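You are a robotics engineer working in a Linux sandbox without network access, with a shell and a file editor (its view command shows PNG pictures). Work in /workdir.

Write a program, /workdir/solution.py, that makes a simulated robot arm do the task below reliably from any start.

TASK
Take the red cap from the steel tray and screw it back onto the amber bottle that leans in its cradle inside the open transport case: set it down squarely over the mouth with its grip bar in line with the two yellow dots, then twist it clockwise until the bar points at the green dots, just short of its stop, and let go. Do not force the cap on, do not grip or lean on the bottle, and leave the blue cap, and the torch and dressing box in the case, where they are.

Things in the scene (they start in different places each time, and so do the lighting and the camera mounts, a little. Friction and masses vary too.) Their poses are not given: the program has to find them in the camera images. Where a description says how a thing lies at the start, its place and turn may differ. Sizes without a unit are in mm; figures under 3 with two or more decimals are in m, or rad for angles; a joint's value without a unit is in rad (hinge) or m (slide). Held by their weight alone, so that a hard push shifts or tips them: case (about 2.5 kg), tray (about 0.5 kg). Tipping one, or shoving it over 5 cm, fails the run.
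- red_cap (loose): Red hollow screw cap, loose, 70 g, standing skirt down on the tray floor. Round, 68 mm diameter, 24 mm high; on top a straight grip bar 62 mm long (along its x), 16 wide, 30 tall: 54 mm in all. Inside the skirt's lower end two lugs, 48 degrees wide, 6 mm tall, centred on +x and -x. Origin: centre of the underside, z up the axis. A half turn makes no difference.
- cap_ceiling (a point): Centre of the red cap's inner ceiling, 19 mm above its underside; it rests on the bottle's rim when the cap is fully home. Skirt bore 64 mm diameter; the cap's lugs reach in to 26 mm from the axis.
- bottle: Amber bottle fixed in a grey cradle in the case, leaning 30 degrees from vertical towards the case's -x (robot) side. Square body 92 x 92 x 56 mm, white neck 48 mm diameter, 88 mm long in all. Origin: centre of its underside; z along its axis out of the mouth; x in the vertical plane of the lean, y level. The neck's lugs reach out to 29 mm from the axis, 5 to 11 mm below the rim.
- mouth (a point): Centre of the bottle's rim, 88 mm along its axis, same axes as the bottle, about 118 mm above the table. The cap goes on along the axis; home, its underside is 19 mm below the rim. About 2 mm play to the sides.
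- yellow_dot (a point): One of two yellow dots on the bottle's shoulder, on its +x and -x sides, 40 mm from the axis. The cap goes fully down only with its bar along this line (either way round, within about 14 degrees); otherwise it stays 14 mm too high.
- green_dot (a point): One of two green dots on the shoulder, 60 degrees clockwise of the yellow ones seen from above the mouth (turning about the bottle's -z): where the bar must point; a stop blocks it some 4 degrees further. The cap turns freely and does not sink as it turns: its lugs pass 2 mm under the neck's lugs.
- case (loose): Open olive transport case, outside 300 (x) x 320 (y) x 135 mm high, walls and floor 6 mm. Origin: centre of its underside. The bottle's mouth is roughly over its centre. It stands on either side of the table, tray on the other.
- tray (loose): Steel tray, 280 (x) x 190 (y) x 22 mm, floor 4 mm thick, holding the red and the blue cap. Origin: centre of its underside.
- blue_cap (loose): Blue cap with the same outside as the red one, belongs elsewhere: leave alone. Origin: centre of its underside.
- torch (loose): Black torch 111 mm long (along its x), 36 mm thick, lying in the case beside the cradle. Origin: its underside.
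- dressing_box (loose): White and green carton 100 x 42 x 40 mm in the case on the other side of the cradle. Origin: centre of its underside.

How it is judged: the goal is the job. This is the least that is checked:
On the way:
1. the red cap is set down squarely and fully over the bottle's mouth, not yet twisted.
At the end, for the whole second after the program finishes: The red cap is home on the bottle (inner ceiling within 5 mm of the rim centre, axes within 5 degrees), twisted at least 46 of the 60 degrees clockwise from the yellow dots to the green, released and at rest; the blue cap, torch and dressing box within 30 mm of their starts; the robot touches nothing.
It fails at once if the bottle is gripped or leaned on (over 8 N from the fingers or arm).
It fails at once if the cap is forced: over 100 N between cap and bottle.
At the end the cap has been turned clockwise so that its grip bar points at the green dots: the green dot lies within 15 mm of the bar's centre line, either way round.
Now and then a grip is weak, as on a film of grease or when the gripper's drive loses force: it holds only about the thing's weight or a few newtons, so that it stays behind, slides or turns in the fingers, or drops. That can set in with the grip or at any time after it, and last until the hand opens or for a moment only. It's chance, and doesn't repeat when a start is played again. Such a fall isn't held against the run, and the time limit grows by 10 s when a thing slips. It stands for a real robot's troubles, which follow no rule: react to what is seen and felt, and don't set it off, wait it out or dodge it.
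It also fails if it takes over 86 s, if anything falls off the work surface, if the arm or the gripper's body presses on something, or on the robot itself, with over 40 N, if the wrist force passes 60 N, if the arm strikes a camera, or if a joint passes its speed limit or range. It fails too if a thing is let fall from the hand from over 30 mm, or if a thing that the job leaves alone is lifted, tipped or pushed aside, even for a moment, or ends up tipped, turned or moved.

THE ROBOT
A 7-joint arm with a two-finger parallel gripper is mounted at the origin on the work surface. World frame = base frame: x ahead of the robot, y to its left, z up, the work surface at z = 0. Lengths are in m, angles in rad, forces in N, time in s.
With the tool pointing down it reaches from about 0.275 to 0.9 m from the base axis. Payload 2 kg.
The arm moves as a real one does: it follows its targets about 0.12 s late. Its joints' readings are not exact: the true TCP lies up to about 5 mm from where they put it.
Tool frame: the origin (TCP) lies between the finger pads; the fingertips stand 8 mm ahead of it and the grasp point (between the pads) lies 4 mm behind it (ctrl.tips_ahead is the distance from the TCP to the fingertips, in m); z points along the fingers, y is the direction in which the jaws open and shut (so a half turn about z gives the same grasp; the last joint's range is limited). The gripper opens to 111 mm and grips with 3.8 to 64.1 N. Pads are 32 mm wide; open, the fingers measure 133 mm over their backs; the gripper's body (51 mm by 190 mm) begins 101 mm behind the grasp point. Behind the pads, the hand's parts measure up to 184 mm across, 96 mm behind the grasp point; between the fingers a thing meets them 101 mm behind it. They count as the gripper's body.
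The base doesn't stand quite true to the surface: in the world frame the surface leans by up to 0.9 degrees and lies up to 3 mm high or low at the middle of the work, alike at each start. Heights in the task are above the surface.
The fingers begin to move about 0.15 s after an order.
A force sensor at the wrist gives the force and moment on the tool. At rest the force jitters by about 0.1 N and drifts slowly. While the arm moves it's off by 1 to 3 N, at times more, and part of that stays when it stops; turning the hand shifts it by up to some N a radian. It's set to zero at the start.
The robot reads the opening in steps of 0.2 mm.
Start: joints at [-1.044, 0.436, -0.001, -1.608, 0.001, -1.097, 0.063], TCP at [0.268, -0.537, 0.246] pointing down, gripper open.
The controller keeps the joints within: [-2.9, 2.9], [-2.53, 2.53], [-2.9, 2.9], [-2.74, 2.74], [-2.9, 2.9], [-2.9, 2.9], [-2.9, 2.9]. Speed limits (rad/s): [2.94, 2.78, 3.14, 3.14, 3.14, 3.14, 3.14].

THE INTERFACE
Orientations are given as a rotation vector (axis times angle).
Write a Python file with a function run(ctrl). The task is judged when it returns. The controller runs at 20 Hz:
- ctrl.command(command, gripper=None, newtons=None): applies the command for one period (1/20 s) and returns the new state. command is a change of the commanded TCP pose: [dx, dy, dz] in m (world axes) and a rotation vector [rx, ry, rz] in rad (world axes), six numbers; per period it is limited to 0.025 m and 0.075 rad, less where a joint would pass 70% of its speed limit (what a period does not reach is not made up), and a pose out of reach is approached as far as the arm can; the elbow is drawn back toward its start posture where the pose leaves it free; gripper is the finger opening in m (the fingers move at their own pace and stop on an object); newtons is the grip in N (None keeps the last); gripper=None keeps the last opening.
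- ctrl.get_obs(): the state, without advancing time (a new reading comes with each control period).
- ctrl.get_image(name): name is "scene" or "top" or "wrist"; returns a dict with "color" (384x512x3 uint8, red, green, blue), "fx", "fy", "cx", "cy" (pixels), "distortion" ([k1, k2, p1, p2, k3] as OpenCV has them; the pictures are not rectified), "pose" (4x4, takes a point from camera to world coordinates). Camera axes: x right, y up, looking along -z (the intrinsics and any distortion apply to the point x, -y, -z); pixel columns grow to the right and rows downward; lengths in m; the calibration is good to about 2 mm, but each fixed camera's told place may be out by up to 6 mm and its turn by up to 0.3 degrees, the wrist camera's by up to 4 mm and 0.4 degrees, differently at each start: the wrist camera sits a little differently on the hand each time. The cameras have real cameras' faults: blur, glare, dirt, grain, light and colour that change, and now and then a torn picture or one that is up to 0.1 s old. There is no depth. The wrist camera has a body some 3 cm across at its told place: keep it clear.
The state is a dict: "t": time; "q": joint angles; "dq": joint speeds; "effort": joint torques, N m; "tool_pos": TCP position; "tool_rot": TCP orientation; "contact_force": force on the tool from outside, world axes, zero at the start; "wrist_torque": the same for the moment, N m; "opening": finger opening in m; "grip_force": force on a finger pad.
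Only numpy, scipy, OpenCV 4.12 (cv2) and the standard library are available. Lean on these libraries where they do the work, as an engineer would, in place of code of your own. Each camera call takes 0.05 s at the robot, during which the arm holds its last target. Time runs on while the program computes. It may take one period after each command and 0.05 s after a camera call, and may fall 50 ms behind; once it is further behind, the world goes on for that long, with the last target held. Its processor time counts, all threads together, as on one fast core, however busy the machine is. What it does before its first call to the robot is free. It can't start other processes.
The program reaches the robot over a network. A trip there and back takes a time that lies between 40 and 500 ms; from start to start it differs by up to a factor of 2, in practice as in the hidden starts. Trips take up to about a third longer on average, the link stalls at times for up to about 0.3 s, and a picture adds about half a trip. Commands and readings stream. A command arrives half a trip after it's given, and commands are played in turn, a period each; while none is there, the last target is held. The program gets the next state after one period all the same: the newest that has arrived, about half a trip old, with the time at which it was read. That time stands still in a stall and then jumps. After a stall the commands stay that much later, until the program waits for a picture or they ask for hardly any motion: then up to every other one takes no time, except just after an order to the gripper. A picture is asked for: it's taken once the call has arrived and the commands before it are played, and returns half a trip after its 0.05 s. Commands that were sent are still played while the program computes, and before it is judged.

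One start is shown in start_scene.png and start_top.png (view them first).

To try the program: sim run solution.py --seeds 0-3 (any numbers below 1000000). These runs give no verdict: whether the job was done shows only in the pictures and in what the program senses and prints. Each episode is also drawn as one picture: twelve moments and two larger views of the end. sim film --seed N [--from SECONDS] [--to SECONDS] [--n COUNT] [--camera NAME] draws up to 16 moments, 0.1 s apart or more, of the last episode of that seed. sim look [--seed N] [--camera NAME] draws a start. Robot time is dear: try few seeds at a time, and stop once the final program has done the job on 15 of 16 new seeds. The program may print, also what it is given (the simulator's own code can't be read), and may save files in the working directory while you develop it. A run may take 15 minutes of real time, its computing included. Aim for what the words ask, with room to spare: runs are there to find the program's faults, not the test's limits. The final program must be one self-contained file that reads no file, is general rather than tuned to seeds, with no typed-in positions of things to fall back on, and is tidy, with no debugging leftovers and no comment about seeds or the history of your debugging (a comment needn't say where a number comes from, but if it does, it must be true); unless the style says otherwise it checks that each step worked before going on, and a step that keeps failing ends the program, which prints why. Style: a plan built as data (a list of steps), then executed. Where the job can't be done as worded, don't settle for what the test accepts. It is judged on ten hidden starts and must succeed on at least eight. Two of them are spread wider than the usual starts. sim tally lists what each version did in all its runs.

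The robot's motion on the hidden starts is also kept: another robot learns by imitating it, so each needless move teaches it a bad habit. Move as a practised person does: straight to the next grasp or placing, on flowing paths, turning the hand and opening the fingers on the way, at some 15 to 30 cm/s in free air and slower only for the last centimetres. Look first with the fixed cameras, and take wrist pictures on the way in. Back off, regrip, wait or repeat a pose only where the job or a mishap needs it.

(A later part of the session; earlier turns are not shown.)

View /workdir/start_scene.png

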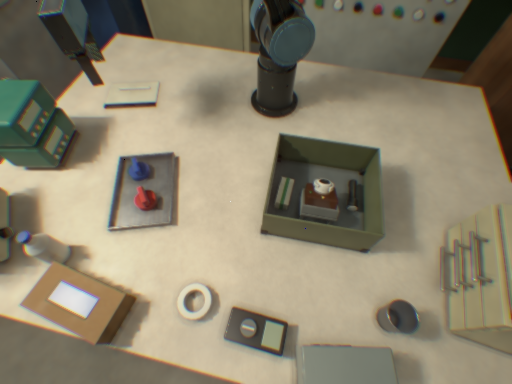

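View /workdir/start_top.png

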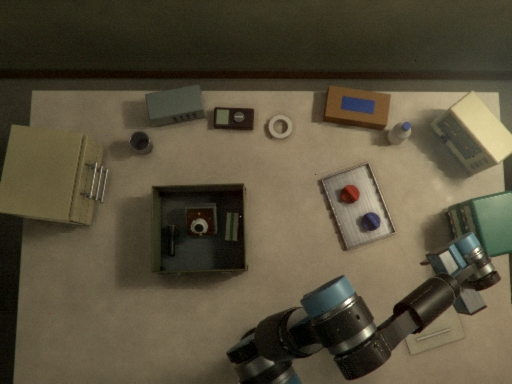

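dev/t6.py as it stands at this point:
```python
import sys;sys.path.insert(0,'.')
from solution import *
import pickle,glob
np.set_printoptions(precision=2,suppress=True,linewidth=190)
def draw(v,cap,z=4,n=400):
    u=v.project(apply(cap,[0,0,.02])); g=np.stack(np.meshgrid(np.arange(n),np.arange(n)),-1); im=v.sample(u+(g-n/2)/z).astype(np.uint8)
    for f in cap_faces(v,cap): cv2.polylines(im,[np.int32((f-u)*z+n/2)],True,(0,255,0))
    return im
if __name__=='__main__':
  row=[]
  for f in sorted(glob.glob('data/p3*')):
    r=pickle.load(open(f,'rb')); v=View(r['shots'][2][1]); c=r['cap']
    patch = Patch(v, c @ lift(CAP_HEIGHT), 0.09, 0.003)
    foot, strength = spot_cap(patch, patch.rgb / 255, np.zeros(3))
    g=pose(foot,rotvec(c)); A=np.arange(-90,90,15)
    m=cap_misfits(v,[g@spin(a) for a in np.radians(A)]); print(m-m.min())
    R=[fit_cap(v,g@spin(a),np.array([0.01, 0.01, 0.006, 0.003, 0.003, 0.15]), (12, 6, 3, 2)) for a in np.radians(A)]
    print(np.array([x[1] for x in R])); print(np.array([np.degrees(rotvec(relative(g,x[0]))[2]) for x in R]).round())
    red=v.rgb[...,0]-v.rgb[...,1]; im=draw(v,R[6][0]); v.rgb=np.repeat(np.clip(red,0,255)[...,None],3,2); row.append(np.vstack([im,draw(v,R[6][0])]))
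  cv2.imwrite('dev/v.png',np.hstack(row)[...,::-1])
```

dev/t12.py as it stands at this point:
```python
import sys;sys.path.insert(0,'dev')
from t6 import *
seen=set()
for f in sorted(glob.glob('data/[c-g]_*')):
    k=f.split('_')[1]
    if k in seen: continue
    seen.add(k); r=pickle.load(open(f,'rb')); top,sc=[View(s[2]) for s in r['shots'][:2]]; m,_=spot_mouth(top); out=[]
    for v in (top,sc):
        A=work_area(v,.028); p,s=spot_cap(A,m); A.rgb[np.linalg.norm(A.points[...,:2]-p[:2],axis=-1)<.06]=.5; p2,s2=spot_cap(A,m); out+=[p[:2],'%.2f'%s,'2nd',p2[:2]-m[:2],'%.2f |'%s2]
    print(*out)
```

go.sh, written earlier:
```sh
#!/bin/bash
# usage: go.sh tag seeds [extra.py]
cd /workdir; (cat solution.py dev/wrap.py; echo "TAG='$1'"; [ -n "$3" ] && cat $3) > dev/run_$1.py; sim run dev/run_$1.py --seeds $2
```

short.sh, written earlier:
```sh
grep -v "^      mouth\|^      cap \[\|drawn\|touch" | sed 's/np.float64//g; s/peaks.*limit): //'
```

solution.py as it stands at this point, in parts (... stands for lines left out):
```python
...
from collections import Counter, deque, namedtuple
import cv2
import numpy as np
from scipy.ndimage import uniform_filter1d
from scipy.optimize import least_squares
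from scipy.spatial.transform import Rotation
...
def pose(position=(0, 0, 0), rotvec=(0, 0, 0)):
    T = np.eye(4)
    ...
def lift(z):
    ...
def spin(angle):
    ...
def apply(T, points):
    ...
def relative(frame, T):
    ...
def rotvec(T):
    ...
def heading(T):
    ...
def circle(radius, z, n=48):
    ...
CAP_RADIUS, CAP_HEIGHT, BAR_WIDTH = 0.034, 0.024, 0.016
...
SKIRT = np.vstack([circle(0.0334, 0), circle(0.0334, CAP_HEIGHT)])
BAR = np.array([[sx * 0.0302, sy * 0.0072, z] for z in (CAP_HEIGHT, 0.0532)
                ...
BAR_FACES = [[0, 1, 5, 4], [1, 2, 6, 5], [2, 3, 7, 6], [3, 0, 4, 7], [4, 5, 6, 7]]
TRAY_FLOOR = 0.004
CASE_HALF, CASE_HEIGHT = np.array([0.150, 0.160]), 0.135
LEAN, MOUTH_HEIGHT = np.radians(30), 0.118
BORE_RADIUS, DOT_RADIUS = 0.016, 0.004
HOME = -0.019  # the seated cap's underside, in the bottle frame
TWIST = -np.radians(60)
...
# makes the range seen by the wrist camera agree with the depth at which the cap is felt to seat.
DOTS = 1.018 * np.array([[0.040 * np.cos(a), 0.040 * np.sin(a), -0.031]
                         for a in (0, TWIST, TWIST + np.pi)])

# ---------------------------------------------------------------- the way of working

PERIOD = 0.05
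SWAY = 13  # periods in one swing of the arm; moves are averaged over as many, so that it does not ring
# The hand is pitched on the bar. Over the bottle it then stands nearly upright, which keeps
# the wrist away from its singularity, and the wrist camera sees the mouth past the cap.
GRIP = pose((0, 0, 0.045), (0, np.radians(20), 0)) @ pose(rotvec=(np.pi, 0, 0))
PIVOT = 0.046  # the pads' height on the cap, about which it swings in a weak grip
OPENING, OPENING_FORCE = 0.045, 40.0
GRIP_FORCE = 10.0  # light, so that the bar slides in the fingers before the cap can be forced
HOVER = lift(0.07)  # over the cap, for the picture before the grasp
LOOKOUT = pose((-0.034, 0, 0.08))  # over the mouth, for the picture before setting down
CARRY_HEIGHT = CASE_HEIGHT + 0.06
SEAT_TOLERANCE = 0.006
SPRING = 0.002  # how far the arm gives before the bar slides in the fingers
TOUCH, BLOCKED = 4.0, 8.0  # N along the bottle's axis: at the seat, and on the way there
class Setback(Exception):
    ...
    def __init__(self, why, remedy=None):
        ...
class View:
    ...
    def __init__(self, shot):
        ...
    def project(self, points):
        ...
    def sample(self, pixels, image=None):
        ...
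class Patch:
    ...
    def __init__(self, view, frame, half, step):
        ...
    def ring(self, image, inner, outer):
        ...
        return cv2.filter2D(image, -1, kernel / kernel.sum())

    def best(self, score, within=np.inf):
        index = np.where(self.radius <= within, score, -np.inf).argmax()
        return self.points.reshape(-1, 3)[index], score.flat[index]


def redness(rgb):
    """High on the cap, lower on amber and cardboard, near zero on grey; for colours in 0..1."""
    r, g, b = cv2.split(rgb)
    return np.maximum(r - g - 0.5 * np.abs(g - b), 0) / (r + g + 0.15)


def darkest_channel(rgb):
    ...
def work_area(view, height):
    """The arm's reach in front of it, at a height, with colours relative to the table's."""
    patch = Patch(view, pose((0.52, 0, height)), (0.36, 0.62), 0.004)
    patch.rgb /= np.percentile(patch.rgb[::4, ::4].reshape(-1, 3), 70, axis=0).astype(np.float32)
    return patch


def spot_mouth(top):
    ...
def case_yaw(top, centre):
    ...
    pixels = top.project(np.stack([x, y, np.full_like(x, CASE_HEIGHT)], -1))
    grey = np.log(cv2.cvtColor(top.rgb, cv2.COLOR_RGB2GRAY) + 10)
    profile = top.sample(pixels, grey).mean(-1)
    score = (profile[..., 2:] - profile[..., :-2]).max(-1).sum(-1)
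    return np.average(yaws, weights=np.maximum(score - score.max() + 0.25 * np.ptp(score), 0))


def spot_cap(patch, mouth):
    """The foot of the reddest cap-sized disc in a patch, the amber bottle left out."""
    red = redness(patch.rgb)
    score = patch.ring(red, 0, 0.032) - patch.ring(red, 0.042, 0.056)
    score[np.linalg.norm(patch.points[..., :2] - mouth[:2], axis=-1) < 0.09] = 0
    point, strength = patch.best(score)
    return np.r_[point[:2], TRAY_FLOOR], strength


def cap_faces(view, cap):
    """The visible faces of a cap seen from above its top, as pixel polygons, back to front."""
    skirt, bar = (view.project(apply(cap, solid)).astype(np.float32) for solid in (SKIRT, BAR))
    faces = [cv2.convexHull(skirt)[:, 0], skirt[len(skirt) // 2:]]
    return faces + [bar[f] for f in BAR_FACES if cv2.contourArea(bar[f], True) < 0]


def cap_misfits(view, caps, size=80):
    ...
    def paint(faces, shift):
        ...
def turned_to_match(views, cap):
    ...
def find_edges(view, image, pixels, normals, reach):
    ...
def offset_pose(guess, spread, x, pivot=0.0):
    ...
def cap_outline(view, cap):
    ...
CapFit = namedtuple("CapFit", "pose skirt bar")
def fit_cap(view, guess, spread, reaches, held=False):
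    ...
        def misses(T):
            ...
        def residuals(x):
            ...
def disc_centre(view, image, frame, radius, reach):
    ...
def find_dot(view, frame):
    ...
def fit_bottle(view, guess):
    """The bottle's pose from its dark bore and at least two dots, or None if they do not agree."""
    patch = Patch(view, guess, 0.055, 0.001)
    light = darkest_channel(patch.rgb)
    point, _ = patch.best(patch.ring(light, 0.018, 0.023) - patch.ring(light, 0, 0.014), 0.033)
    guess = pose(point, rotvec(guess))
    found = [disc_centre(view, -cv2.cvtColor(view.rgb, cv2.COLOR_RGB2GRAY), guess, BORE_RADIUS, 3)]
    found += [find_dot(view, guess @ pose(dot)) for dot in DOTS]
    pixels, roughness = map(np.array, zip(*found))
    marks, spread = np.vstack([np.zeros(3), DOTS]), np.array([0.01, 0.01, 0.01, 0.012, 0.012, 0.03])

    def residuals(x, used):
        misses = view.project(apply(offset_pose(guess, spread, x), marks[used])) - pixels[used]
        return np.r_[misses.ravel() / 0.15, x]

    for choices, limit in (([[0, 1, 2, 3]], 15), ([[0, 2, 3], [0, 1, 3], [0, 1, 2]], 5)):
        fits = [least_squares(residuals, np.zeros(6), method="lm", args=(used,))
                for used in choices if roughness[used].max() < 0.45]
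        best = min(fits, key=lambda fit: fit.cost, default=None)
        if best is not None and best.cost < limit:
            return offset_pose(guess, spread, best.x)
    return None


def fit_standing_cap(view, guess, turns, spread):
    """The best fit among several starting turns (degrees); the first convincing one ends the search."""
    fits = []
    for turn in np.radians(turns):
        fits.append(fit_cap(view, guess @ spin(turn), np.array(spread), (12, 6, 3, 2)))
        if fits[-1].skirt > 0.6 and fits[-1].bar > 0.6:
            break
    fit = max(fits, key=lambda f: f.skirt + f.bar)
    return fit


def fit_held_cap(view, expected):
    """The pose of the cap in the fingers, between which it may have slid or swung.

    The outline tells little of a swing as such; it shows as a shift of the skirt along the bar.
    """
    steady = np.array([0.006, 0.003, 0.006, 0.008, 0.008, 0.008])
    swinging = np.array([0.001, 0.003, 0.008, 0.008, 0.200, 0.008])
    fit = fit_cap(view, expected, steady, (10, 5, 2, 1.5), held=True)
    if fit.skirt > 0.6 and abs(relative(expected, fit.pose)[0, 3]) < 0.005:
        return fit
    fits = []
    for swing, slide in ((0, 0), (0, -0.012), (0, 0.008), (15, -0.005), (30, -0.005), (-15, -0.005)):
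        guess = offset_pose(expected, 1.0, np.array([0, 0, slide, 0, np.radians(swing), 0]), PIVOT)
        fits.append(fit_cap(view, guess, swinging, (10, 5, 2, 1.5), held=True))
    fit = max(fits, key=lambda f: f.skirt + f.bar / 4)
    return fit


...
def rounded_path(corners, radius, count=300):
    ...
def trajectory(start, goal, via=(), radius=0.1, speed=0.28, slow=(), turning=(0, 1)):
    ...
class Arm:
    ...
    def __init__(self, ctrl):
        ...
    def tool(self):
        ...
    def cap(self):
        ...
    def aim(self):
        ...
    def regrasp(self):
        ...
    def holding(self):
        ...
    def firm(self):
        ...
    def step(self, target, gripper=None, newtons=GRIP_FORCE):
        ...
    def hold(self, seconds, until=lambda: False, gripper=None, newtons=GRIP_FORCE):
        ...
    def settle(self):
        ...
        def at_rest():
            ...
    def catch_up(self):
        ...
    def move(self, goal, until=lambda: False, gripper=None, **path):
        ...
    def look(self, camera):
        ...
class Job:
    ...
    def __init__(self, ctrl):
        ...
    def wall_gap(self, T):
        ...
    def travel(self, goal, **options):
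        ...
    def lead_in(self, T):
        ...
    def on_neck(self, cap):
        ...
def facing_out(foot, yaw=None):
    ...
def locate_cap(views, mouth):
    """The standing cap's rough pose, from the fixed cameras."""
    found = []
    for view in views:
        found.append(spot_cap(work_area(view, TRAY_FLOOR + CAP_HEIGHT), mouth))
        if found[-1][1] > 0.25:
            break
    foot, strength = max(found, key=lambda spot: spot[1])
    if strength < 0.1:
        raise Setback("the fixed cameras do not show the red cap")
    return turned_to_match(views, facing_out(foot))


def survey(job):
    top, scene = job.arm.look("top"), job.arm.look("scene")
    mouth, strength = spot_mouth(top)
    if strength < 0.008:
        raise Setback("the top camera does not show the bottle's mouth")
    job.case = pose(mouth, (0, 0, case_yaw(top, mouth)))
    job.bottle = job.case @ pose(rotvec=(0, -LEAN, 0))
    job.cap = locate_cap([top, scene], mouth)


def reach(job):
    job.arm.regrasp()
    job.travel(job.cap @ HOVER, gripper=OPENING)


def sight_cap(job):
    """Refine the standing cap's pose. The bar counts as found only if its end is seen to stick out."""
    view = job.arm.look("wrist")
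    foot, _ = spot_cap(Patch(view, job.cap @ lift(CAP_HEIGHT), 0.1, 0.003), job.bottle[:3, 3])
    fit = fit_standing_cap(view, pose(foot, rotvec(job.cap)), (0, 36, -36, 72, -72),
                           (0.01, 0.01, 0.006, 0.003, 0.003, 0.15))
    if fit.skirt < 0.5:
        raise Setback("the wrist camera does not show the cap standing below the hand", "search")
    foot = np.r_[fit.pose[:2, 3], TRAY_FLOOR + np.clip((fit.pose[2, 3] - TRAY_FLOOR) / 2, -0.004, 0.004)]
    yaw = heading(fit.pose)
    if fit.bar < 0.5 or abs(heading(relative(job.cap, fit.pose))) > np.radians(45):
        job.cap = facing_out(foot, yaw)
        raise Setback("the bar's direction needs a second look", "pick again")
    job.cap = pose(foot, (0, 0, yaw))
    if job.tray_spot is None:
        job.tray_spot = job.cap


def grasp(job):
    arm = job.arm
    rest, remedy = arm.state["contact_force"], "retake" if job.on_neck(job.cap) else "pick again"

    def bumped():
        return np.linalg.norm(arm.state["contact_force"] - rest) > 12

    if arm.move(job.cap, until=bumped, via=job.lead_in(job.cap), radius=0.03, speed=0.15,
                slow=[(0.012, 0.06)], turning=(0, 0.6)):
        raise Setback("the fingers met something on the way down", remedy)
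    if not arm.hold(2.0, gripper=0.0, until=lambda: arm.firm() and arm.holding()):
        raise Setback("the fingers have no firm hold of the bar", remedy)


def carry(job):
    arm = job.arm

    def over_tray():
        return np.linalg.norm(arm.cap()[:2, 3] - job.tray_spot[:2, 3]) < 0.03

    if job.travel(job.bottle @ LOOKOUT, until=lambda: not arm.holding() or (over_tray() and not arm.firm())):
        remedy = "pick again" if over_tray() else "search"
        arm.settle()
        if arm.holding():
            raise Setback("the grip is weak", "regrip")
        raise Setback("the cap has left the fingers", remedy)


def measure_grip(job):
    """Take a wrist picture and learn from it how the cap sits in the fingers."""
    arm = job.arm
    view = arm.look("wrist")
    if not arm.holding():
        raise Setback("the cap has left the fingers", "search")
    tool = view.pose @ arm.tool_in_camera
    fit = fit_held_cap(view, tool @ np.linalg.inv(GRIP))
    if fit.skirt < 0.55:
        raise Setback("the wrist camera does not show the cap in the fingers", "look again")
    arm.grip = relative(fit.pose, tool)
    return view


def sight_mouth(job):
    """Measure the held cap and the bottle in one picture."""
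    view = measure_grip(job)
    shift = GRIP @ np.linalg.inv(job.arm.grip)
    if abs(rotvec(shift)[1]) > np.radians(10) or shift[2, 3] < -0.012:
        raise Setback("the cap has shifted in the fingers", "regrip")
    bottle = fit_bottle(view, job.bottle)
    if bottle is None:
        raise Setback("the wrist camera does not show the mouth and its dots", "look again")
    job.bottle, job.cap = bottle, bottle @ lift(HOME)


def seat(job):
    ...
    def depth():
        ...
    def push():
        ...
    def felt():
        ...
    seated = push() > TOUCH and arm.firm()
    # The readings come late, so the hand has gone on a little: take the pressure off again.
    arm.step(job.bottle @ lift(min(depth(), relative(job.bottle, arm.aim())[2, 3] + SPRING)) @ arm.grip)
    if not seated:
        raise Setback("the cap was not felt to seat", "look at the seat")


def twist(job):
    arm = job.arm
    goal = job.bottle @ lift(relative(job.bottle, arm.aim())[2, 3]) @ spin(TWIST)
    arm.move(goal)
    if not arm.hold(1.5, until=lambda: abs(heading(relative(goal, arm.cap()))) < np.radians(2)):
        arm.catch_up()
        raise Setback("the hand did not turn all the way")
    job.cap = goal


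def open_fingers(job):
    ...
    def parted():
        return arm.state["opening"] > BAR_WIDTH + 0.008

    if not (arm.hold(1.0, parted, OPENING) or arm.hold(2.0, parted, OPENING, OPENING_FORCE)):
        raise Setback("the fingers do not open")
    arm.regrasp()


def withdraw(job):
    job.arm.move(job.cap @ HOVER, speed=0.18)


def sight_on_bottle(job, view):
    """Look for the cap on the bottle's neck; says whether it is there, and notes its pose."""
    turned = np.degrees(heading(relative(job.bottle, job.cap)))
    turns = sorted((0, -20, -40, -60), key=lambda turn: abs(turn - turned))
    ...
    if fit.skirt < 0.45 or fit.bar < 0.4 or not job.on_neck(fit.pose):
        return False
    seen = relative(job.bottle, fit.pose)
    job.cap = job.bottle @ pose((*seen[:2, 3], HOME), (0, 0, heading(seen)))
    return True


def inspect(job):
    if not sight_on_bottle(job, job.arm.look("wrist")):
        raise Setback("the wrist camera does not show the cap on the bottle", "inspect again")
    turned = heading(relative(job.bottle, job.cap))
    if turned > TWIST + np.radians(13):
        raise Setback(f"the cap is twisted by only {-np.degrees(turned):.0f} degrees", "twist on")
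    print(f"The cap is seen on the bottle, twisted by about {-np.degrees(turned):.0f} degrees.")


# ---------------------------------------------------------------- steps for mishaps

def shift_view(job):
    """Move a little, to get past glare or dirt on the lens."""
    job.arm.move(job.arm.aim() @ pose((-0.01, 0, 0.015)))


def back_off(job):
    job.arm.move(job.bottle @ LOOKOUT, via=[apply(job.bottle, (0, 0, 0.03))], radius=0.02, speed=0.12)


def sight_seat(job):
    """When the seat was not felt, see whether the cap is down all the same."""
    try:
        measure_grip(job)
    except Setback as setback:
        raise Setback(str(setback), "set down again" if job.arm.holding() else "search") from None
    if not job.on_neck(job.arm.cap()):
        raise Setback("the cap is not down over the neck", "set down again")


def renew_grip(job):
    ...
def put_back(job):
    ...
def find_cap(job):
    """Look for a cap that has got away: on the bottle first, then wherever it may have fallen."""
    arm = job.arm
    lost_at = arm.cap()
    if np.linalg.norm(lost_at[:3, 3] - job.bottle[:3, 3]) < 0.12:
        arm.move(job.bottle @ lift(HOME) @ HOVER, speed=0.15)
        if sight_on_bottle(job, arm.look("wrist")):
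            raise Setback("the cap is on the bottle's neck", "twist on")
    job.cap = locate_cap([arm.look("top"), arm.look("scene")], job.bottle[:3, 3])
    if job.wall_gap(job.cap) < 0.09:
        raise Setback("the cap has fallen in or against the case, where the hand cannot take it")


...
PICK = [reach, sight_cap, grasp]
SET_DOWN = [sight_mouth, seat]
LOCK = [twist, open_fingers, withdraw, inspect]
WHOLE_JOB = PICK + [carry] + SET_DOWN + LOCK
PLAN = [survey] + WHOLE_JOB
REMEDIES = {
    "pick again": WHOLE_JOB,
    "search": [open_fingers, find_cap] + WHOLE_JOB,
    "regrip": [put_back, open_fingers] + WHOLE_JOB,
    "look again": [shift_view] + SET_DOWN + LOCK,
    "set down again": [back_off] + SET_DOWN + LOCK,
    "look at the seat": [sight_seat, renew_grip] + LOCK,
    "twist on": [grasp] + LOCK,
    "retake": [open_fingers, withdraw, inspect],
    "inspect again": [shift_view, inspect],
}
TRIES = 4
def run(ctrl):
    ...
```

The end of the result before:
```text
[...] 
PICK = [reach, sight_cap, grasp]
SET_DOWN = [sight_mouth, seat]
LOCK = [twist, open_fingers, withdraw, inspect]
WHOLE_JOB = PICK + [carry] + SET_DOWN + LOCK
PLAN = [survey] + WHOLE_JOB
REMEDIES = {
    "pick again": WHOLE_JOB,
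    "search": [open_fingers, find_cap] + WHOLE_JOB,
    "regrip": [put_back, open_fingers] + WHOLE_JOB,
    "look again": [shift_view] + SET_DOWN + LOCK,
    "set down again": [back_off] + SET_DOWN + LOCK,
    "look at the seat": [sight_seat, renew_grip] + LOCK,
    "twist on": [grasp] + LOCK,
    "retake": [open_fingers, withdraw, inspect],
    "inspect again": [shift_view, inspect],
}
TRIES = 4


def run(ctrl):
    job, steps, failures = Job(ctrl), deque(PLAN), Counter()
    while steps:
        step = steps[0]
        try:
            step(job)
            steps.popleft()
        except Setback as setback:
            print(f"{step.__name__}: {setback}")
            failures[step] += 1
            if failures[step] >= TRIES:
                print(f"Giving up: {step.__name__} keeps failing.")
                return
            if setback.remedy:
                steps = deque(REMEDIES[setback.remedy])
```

```bash
cd /workdir; python3 - <<'E'
exec(open('dev/ed.py').read())
s=s.replace("regrasp","forget_grip")
rep("    fit = max(fits, key=lambda f: f.skirt + f.bar)\n    return fit","    return max(fits, key=lambda fit: fit.skirt + fit.bar)")
rep("    fit = max(fits, key=lambda f: f.skirt + f.bar / 4)\n    return fit","    return max(fits, key=lambda fit: fit.skirt + fit.bar / 4)")
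rep("def measure_grip(job):","def measure_grip(job, remedy):")
rep('cap in the fingers", "look again")','cap in the fingers", remedy)')
rep("view = measure_grip(job)",'view = measure_grip(job, "look again")')
span("    try:\n        measure_grip","    if not job.on_neck(job.arm.cap())",'    measure_grip(job, "set down again")\n')
rep("Patch(view, guess, 0.055, 0.001)","Patch(view, guess, 0.068, 0.001)")
rep("patch.ring(light, 0, 0.014), 0.033)","patch.ring(light, 0, 0.014), 0.045)")
rep("70, axis=0).astype(np.float32)","70, axis=0).astype(np.float32) + 1e-3")
rep("SWAY = 13  # periods in one swing of the arm; moves are averaged over as many, so that it does not ring","SWAY = 13  # moves are averaged over this many periods, about one swing of the arm, so that it rings less")
rep('''    lost_at = arm.cap()
    if np.linalg.norm(lost_at[:3, 3] -''','''    if np.linalg.norm(arm.cap()[:3, 3] -''')
rep("def reach(job):\n",'def reach(job):\n    """Go to just above the cap, turning the hand and setting the fingers on the way."""\n')
rep("def carry(job):\n",'def carry(job):\n    """Lift the cap and take it to the lookout. A weak grip over the tray is not carried on with."""\n')
rep("def twist(job):\n",'def twist(job):\n    """Turn the seated cap about the bottle\'s axis, from the yellow dots to the green."""\n')
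rep("def inspect(job):\n",'def inspect(job):\n    """Check that the cap has stayed on and twisted; let go, it rolls back by a few degrees."""\n')
rep("def survey(job):\n",'def survey(job):\n    """Find the bottle and the cap with the fixed cameras."""\n')
rep("def grasp(job):\n",'def grasp(job):\n    """Go down over the bar and close the fingers on it."""\n')
rep("def back_off(job):\n",'def back_off(job):\n    """Draw the cap back along the axis to the lookout."""\n')
rep("def withdraw(job):\n",'def withdraw(job):\n    """Draw the open hand back along the cap\'s axis."""\n')
save()
E
cat > dev/x_t4.py <<'E'
_m=dict(done=False)
def inject(s,a,g,n):
    if s.step=='seat' and not _m['done'] and relative(s.job.bottle,s.job.arm.aim())[2,3]<-0.009: _m['done']=True; return a,0.03,n
    return a,g,n
E
dev/go.sh l 23 dev/x_t4.py | bash dev/short.sh; sed -n 120,395p solution.py | grep -n "print\|#D"; sim run solution.py --seeds 1000-1007
```

```text
seed 23: ran (21.18 s, 0.21 s of it while the program computed)
  {'wrist_N': 18.54, 'joint_speed': 0.26}
  printed:
    seat: the cap has left the fingers
    find_cap: the cap is on the bottle's neck
    The cap is seen on the bottle, twisted by about 55 degrees.
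    survey@0.3 reach@1.2 sight_cap@3.6 grasp@4.2 carry@6.1 sight_mouth@8.9 seat@9.7 open_fingers@11.9 find_cap@11.9 grasp@13.8 twist@15.7 open_fingers@17.5 withdraw@18.0 inspect@19.1 end@19.8 l_388_791.pkl
1 run
seed 1000: ran (19.85 s, 0.3 s of it while the program computed)
  peaks (forces smoothed over 0.04 s; joint_speed as a share of its limit): {'wrist_N': 19.83, 'joint_speed': 0.25}
  printed:
    The cap is seen on the bottle, twisted by about 57 degrees.
seed 1001: ran (24.17 s, 0.31 s of it while the program computed)
  peaks (forces smoothed over 0.04 s; joint_speed as a share of its limit): {'wrist_N': 19.81, 'joint_speed': 0.32}
  printed:
    carry: the cap has left the fingers
    The cap is seen on the bottle, twisted by about 52 degrees.
seed 1002: ran (19.27 s, 0.33 s of it while the program computed)
  peaks (forces smoothed over 0.04 s; joint_speed as a share of its limit): {'wrist_N': 19.46, 'joint_speed': 0.2}
  printed:
    The cap is seen on the bottle, twisted by about 52 degrees.
seed 1003: ran (19.42 s, 0.27 s of it while the program computed)
  peaks (forces smoothed over 0.04 s; joint_speed as a share of its limit): {'wrist_N': 20.73, 'joint_speed': 0.31}
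  printed:
    The cap is seen on the bottle, twisted by about 56 degrees.
seed 1004: ran (19.01 s, 0.29 s of it while the program computed)
  peaks (forces smoothed over 0.04 s; joint_speed as a share of its limit): {'wrist_N': 17.91, 'joint_speed': 0.43}
  printed:
    The cap is seen on the bottle, twisted by about 52 degrees.
seed 1005: ran (23.26 s, 0.4 s of it while the program computed)
  peaks (forces smoothed over 0.04 s; joint_speed as a share of its limit): {'wrist_N': 20.45, 'joint_speed': 0.34}
  printed:
    sight_cap: the wrist camera does not show the cap standing below the hand
    The cap is seen on the bottle, twisted by about 57 degrees.
seed 1006: ran (20.42 s, 0.39 s of it while the program computed)
  peaks (forces smoothed over 0.04 s; joint_speed as a share of its limit): {'wrist_N': 18.89, 'joint_speed': 0.29}
  printed:
    The cap is seen on the bottle, twisted by about 56 degrees.
seed 1007: ran (20.86 s, 0.2 s of it while the program computed)
  peaks (forces smoothed over 0.04 s; joint_speed as a share of its limit): {'wrist_N': 20.59, 'joint_speed': 0.22}
  printed:
    The cap is seen on the bottle, twisted by about 54 degrees.
seed 1000 drawn, picture: /workdir/pics/film_68_1000.png
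seed 1001 drawn, picture: /workdir/pics/film_68_1001.png
seed 1002 drawn, picture: /workdir/pics/film_68_1002.png
seed 1003 drawn, picture: /workdir/pics/film_68_1003.png
seed 1004 drawn, picture: /workdir/pics/film_68_1004.png
seed 1005 drawn, picture: /workdir/pics/film_68_1005.png
seed 1006 drawn, picture: /workdir/pics/film_68_1006.png
seed 1007 drawn, picture: /workdir/pics/film_68_1007.png
8 run
```

View /workdir/pics/film_68_1005.png

```bash
cd /workdir; cat > dev/x_s.py <<'E'
def again(job):
    job.arm.look('wrist'); job.arm.look('wrist')
PLAN[2:]=[again]
E
dev/go.sh m 1005 dev/x_s.py | bash dev/short.sh; cat > dev/t15.py <<'E'
import sys;sys.path.insert(0,'dev')
from t6 import *
r=pickle.load(open(glob.glob('data/m_*')[0],'rb'));row=[]
for s in r['shots'][2:]:
    v=View(s[2]); foot,st=spot_cap(Patch(v,s[4]@lift(CAP_HEIGHT),.1,.003),s[5][:3,3])
    f=fit_standing_cap(v,pose(foot,rotvec(s[4])),(0,36,-36,72,-72),(0.01, 0.01, 0.006, 0.003, 0.003, 0.15)); print(st,f[1:],relative(s[4],f.pose)[:3,3]*1e3)
    row.append(draw(v,f.pose,4,480)); v.rgb=np.repeat(np.clip(v.rgb[...,:1]-1.5*v.rgb[...,1:2]+128,0,255),3,2); row.append(draw(v,f.pose,4,480))
cv2.imwrite('dev/v.png',np.hstack(row)[...,::-1])
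E
python3 dev/t15.py
```

View /workdir/dev/v.png

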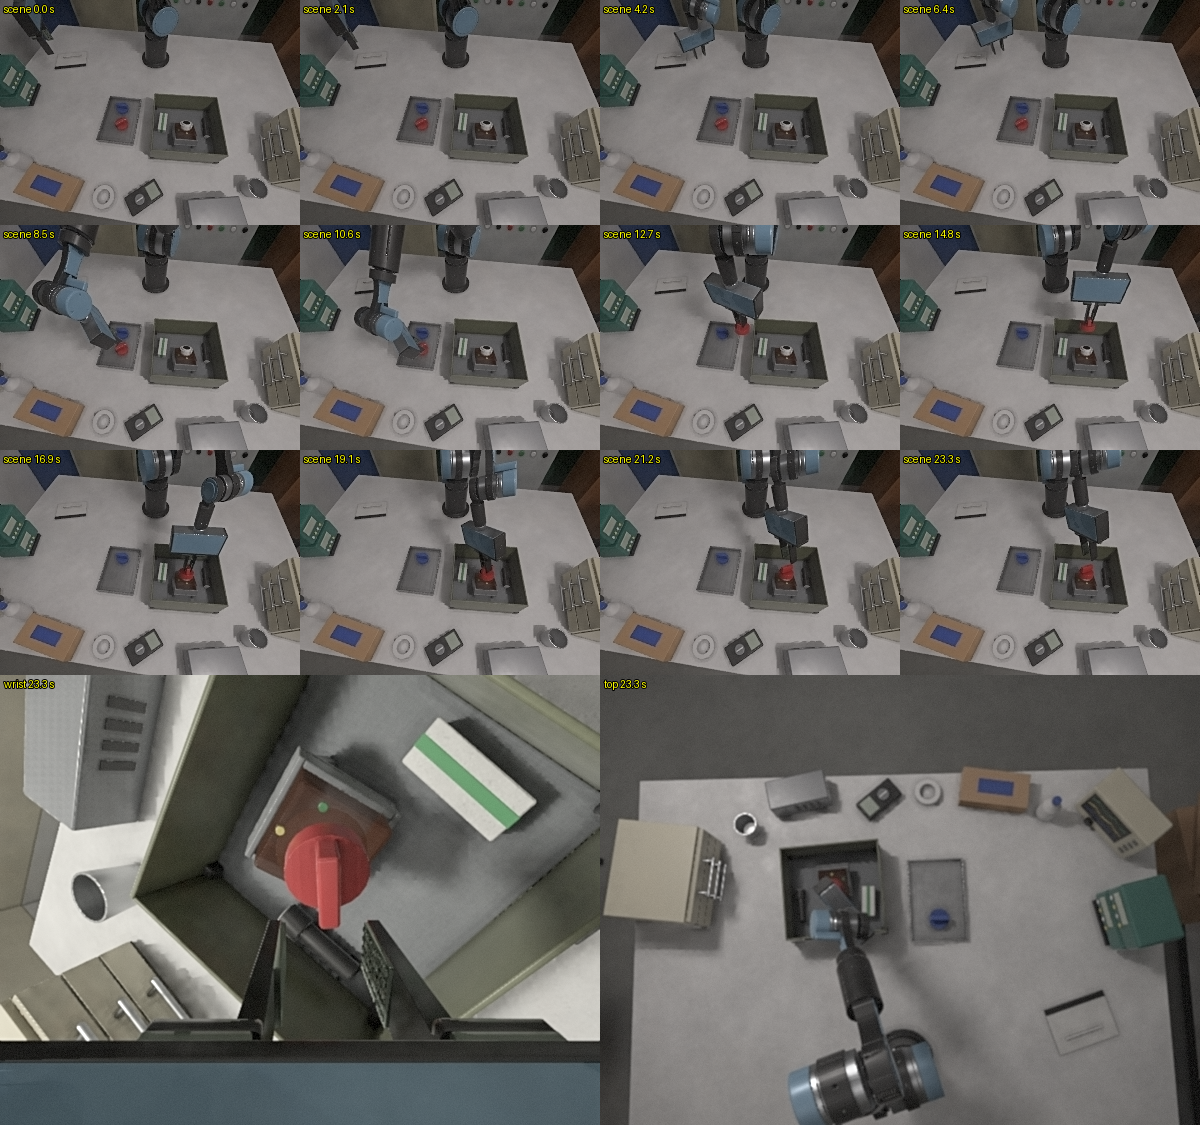

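```text
seed 1005: ran (6.56 s, 0.15 s of it while the program computed)
  {'wrist_N': 0.52, 'joint_speed': 0.25}
  printed:
    survey@0.3 reach@1.2 again@3.9 end@5.2 m_157_887.pkl
1 run
0.0046328693 (0.0, 0.0) [-34. -55.   0.]
0.0049168197 (0.0, 0.0) [-43. -55.   0.]
```

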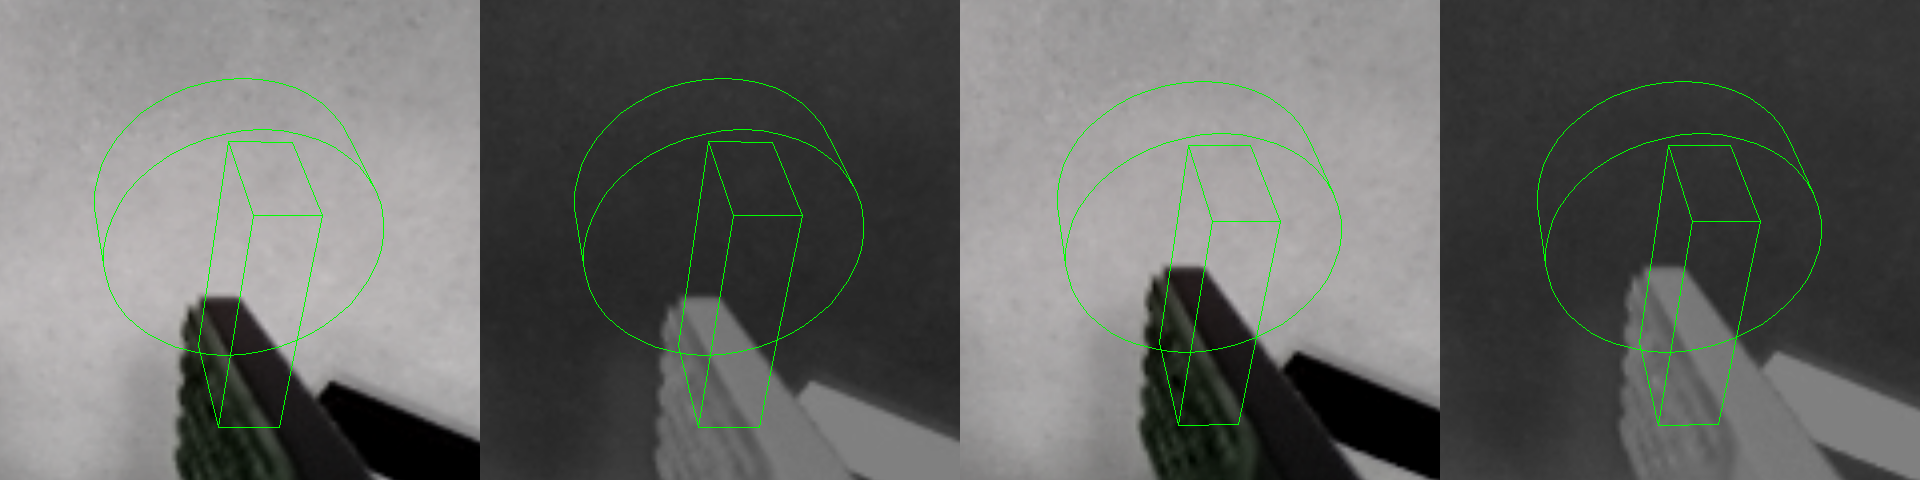

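```bash
cd /workdir; cat > dev/t16.py <<'E'
import sys;sys.path.insert(0,'dev')
from t6 import *
r=pickle.load(open(glob.glob('data/m_*')[0],'rb'));ims=[]
top,sc=[View(s[2]) for s in r['shots'][:2]]; m,_=spot_mouth(top)
for v in (top,sc):
    A=work_area(v,.028); p,s=spot_cap(A,m); A.rgb[np.linalg.norm(A.points[...,:2]-p[:2],axis=-1)<.06]=.5; p2,s2=spot_cap(A,m); print(p,s,p2,s2)
    im=v.rgb.astype(np.uint8).copy(); cv2.circle(im,tuple(int(x) for x in v.project(p+[0,0,.024])),14,(0,255,0)); ims.append(im)
cv2.imwrite('dev/v.png',cv2.resize(np.hstack(ims),None,fx=1.6,fy=1.6)[...,::-1])
E
python3 dev/t16.py
```

View /workdir/dev/v.png

```text
[ 0.16 -0.34  0.  ] 0.25389886 [ 0.55 -0.12  0.  ] 0.21520366
[ 0.57 -0.12  0.  ] 0.39385495 [ 0.16 -0.49  0.  ] 0.035284184
```

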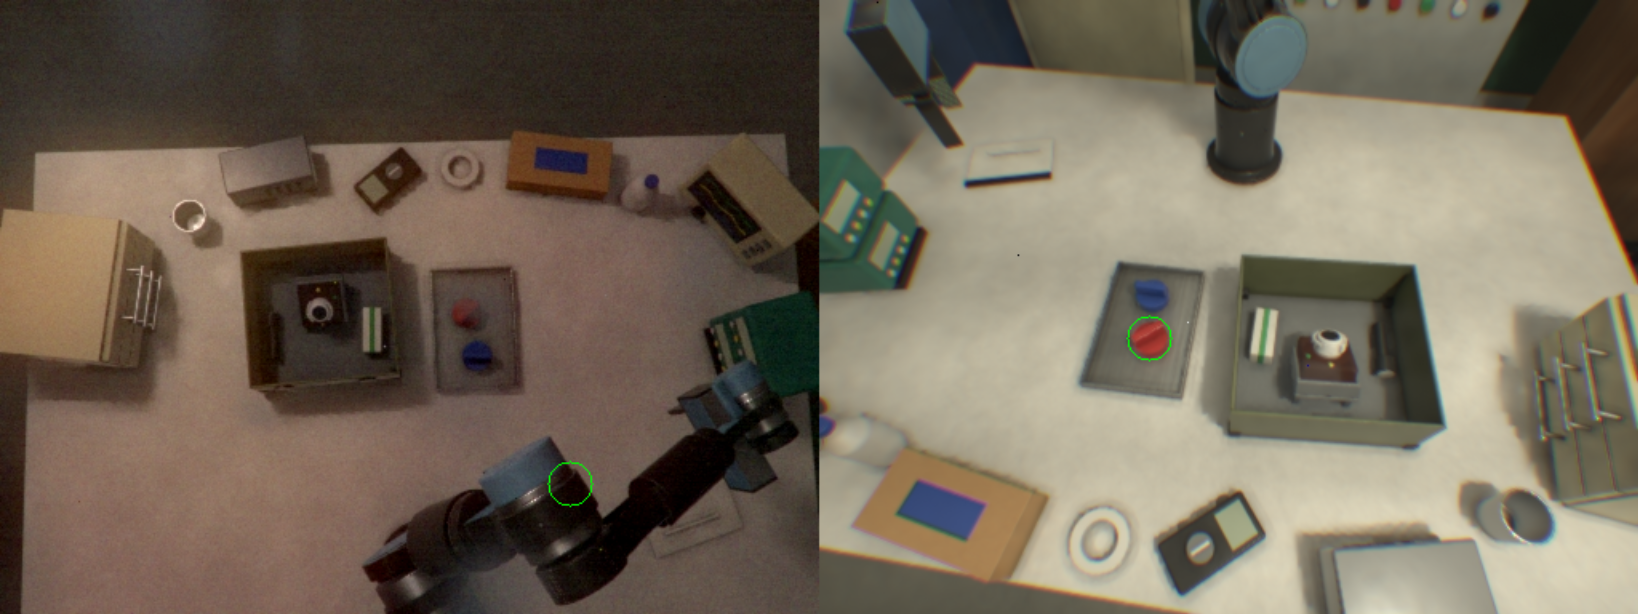

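```bash
cd /workdir; python3 - <<'E'
exec(open('dev/ed.py').read())
span("def spot_cap(","def cap_faces",'''def spot_cap(patches, mouth):
    """The foot of the reddest cap-sized disc in several views of one patch, the bottle left out."""
    patch = patches[0]
    red = np.mean([redness(p.rgb, dark=0.5) for p in patches], axis=0)
    score = patch.ring(red, 0, 0.032) - patch.ring(red, 0.042, 0.056)
    score[np.linalg.norm(patch.points[..., :2] - mouth[:2], axis=-1) < 0.09] = 0
    point, strength = patch.best(score)
    return np.r_[point[:2], TRAY_FLOOR], strength


''')
rep('''def redness(rgb):
    """High on the cap, lower on amber and cardboard, near zero on grey; for colours in 0..1."""''','''def redness(rgb, dark=0.15):
    """High on the cap, lower on amber and cardboard, near zero on grey and well below `dark`."""''')
rep("(r + g + 0.15)","(r + g + dark)")
span("    found = []\n    for view in views:","        raise Setback(\"the fixed cameras",'''    foot, strength = spot_cap([work_area(view, TRAY_FLOOR + CAP_HEIGHT) for view in views], mouth)
    if strength < 0.06:
''')
rep("spot_cap(Patch(view, job.cap @ lift(CAP_HEIGHT), 0.1, 0.003), job","spot_cap([Patch(view, job.cap @ lift(CAP_HEIGHT), 0.1, 0.003)], job")
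save()
E
cat > dev/t12.py <<'E'
import sys;sys.path.insert(0,'dev')
from t6 import *
seen=set()
for f in sorted(glob.glob('data/[c-m]_*')):
    k=f.split('_')[1]
    if k in seen: continue
    seen.add(k); r=pickle.load(open(f,'rb')); vs=[View(s[2]) for s in r['shots'][:2]]; m,ms=spot_mouth(vs[0])
    A=[work_area(v,.028) for v in vs]; p,s=spot_cap(A,m)
    for a in A: a.rgb[np.linalg.norm(a.points[...,:2]-p[:2],axis=-1)<.07]=.5
    p2,s2=spot_cap(A,m); c=locate_cap(vs,m); t=[i[1] for i in r['info'] if i[0]=='grasp']; e=''
    if t:
        d=relative(t[0],c); sh=[x for x in r['shots'] if x[0]=='sight_cap'][0]; w,_=spot_cap([Patch(View(sh[2]),sh[4]@lift(CAP_HEIGHT),.1,.003)],m)
        e=(d[:2,3]*1e3,round((np.degrees(heading(d))+90)%180-90),(w-t[0][:3,3])[:2]*1e3)
    print(k,'mouth %.3f cap %.2f second %.2f'%(ms,s,s2),*e)
E
python3 dev/t12.py
```

```text
129 mouth 0.056 cap 0.20 second 0.04 [-13.16   4.41] 4 [ 3.71 -2.62]
265 mouth 0.126 cap 0.32 second 0.02 [-1.02 13.  ] 1 [ 0.7  -0.03]
567 mouth 0.106 cap 0.29 second 0.04 [-2.22  1.88] 3 [-0.43  1.08]
904 mouth 0.039 cap 0.32 second 0.04 [6.9  8.69] -1 [3.14 0.98]
134 mouth 0.050 cap 0.20 second 0.02 [-3.24 -2.89] 4 [ 2.05 -0.68]
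230 mouth 0.079 cap 0.28 second 0.03 [-9.22  6.3 ] 3 [ 7.71 -1.89]
827 mouth 0.143 cap 0.33 second 0.02 [-4.34  1.14] 5 [ 0.46 -1.1 ]
848 mouth 0.079 cap 0.25 second 0.02 [-3.81  6.69] -8 [-0.93  2.9 ]
095 mouth 0.104 cap 0.30 second 0.04 [-4.64  2.52] 1 [ 0.58 -0.54]
160 mouth 0.044 cap 0.26 second 0.03 [-1.5   1.62] 2 [-0.6   2.07]
328 mouth 0.089 cap 0.25 second 0.03 [-0.21  3.06] 3 [1.36 2.48]
549 mouth 0.080 cap 0.27 second 0.04 [0.77 6.58] 1 [2.13 3.69]
797 mouth 0.054 cap 0.30 second 0.03 [-2.87  3.82] 4 [ 2.26 -0.88]
812 mouth 0.022 cap 0.20 second 0.03 [-3.25 -0.32] 6 [ 1.15 -1.49]
247 mouth 0.049 cap 0.34 second 0.02 [6.68 6.42] 7 [0.34 0.27]
864 mouth 0.111 cap 0.25 second 0.02 [-8.82 -4.75] -1 [-0.97 -2.48]
190 mouth 0.028 cap 0.20 second 0.03 [3.8 4.2] 3 [-0.37  2.33]
217 mouth 0.096 cap 0.19 second 0.02 [-0.75 -2.41] -1 [-1.49  1.09]
941 mouth 0.064 cap 0.21 second 0.02 [ 0.99 11.56] 4 [-4.32 -4.37]
358 mouth 0.069 cap 0.35 second 0.03 [-5.69 -1.49] 3 [1.16 2.37]
487 mouth 0.071 cap 0.32 second 0.04 [2.21 4.96] 0 [1.89 2.58]
324 mouth 0.110 cap 0.30 second 0.03 [-12.77   7.77] -2 [0.02 2.05]
605 mouth 0.116 cap 0.30 second 0.03 [-2.68  3.9 ] 5 [2.52 0.97]
388 mouth 0.142 cap 0.31 second 0.07 [-3.99  3.6 ] 1 [-0.28  0.65]
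157 mouth 0.071 cap 0.20 second 0.06
```

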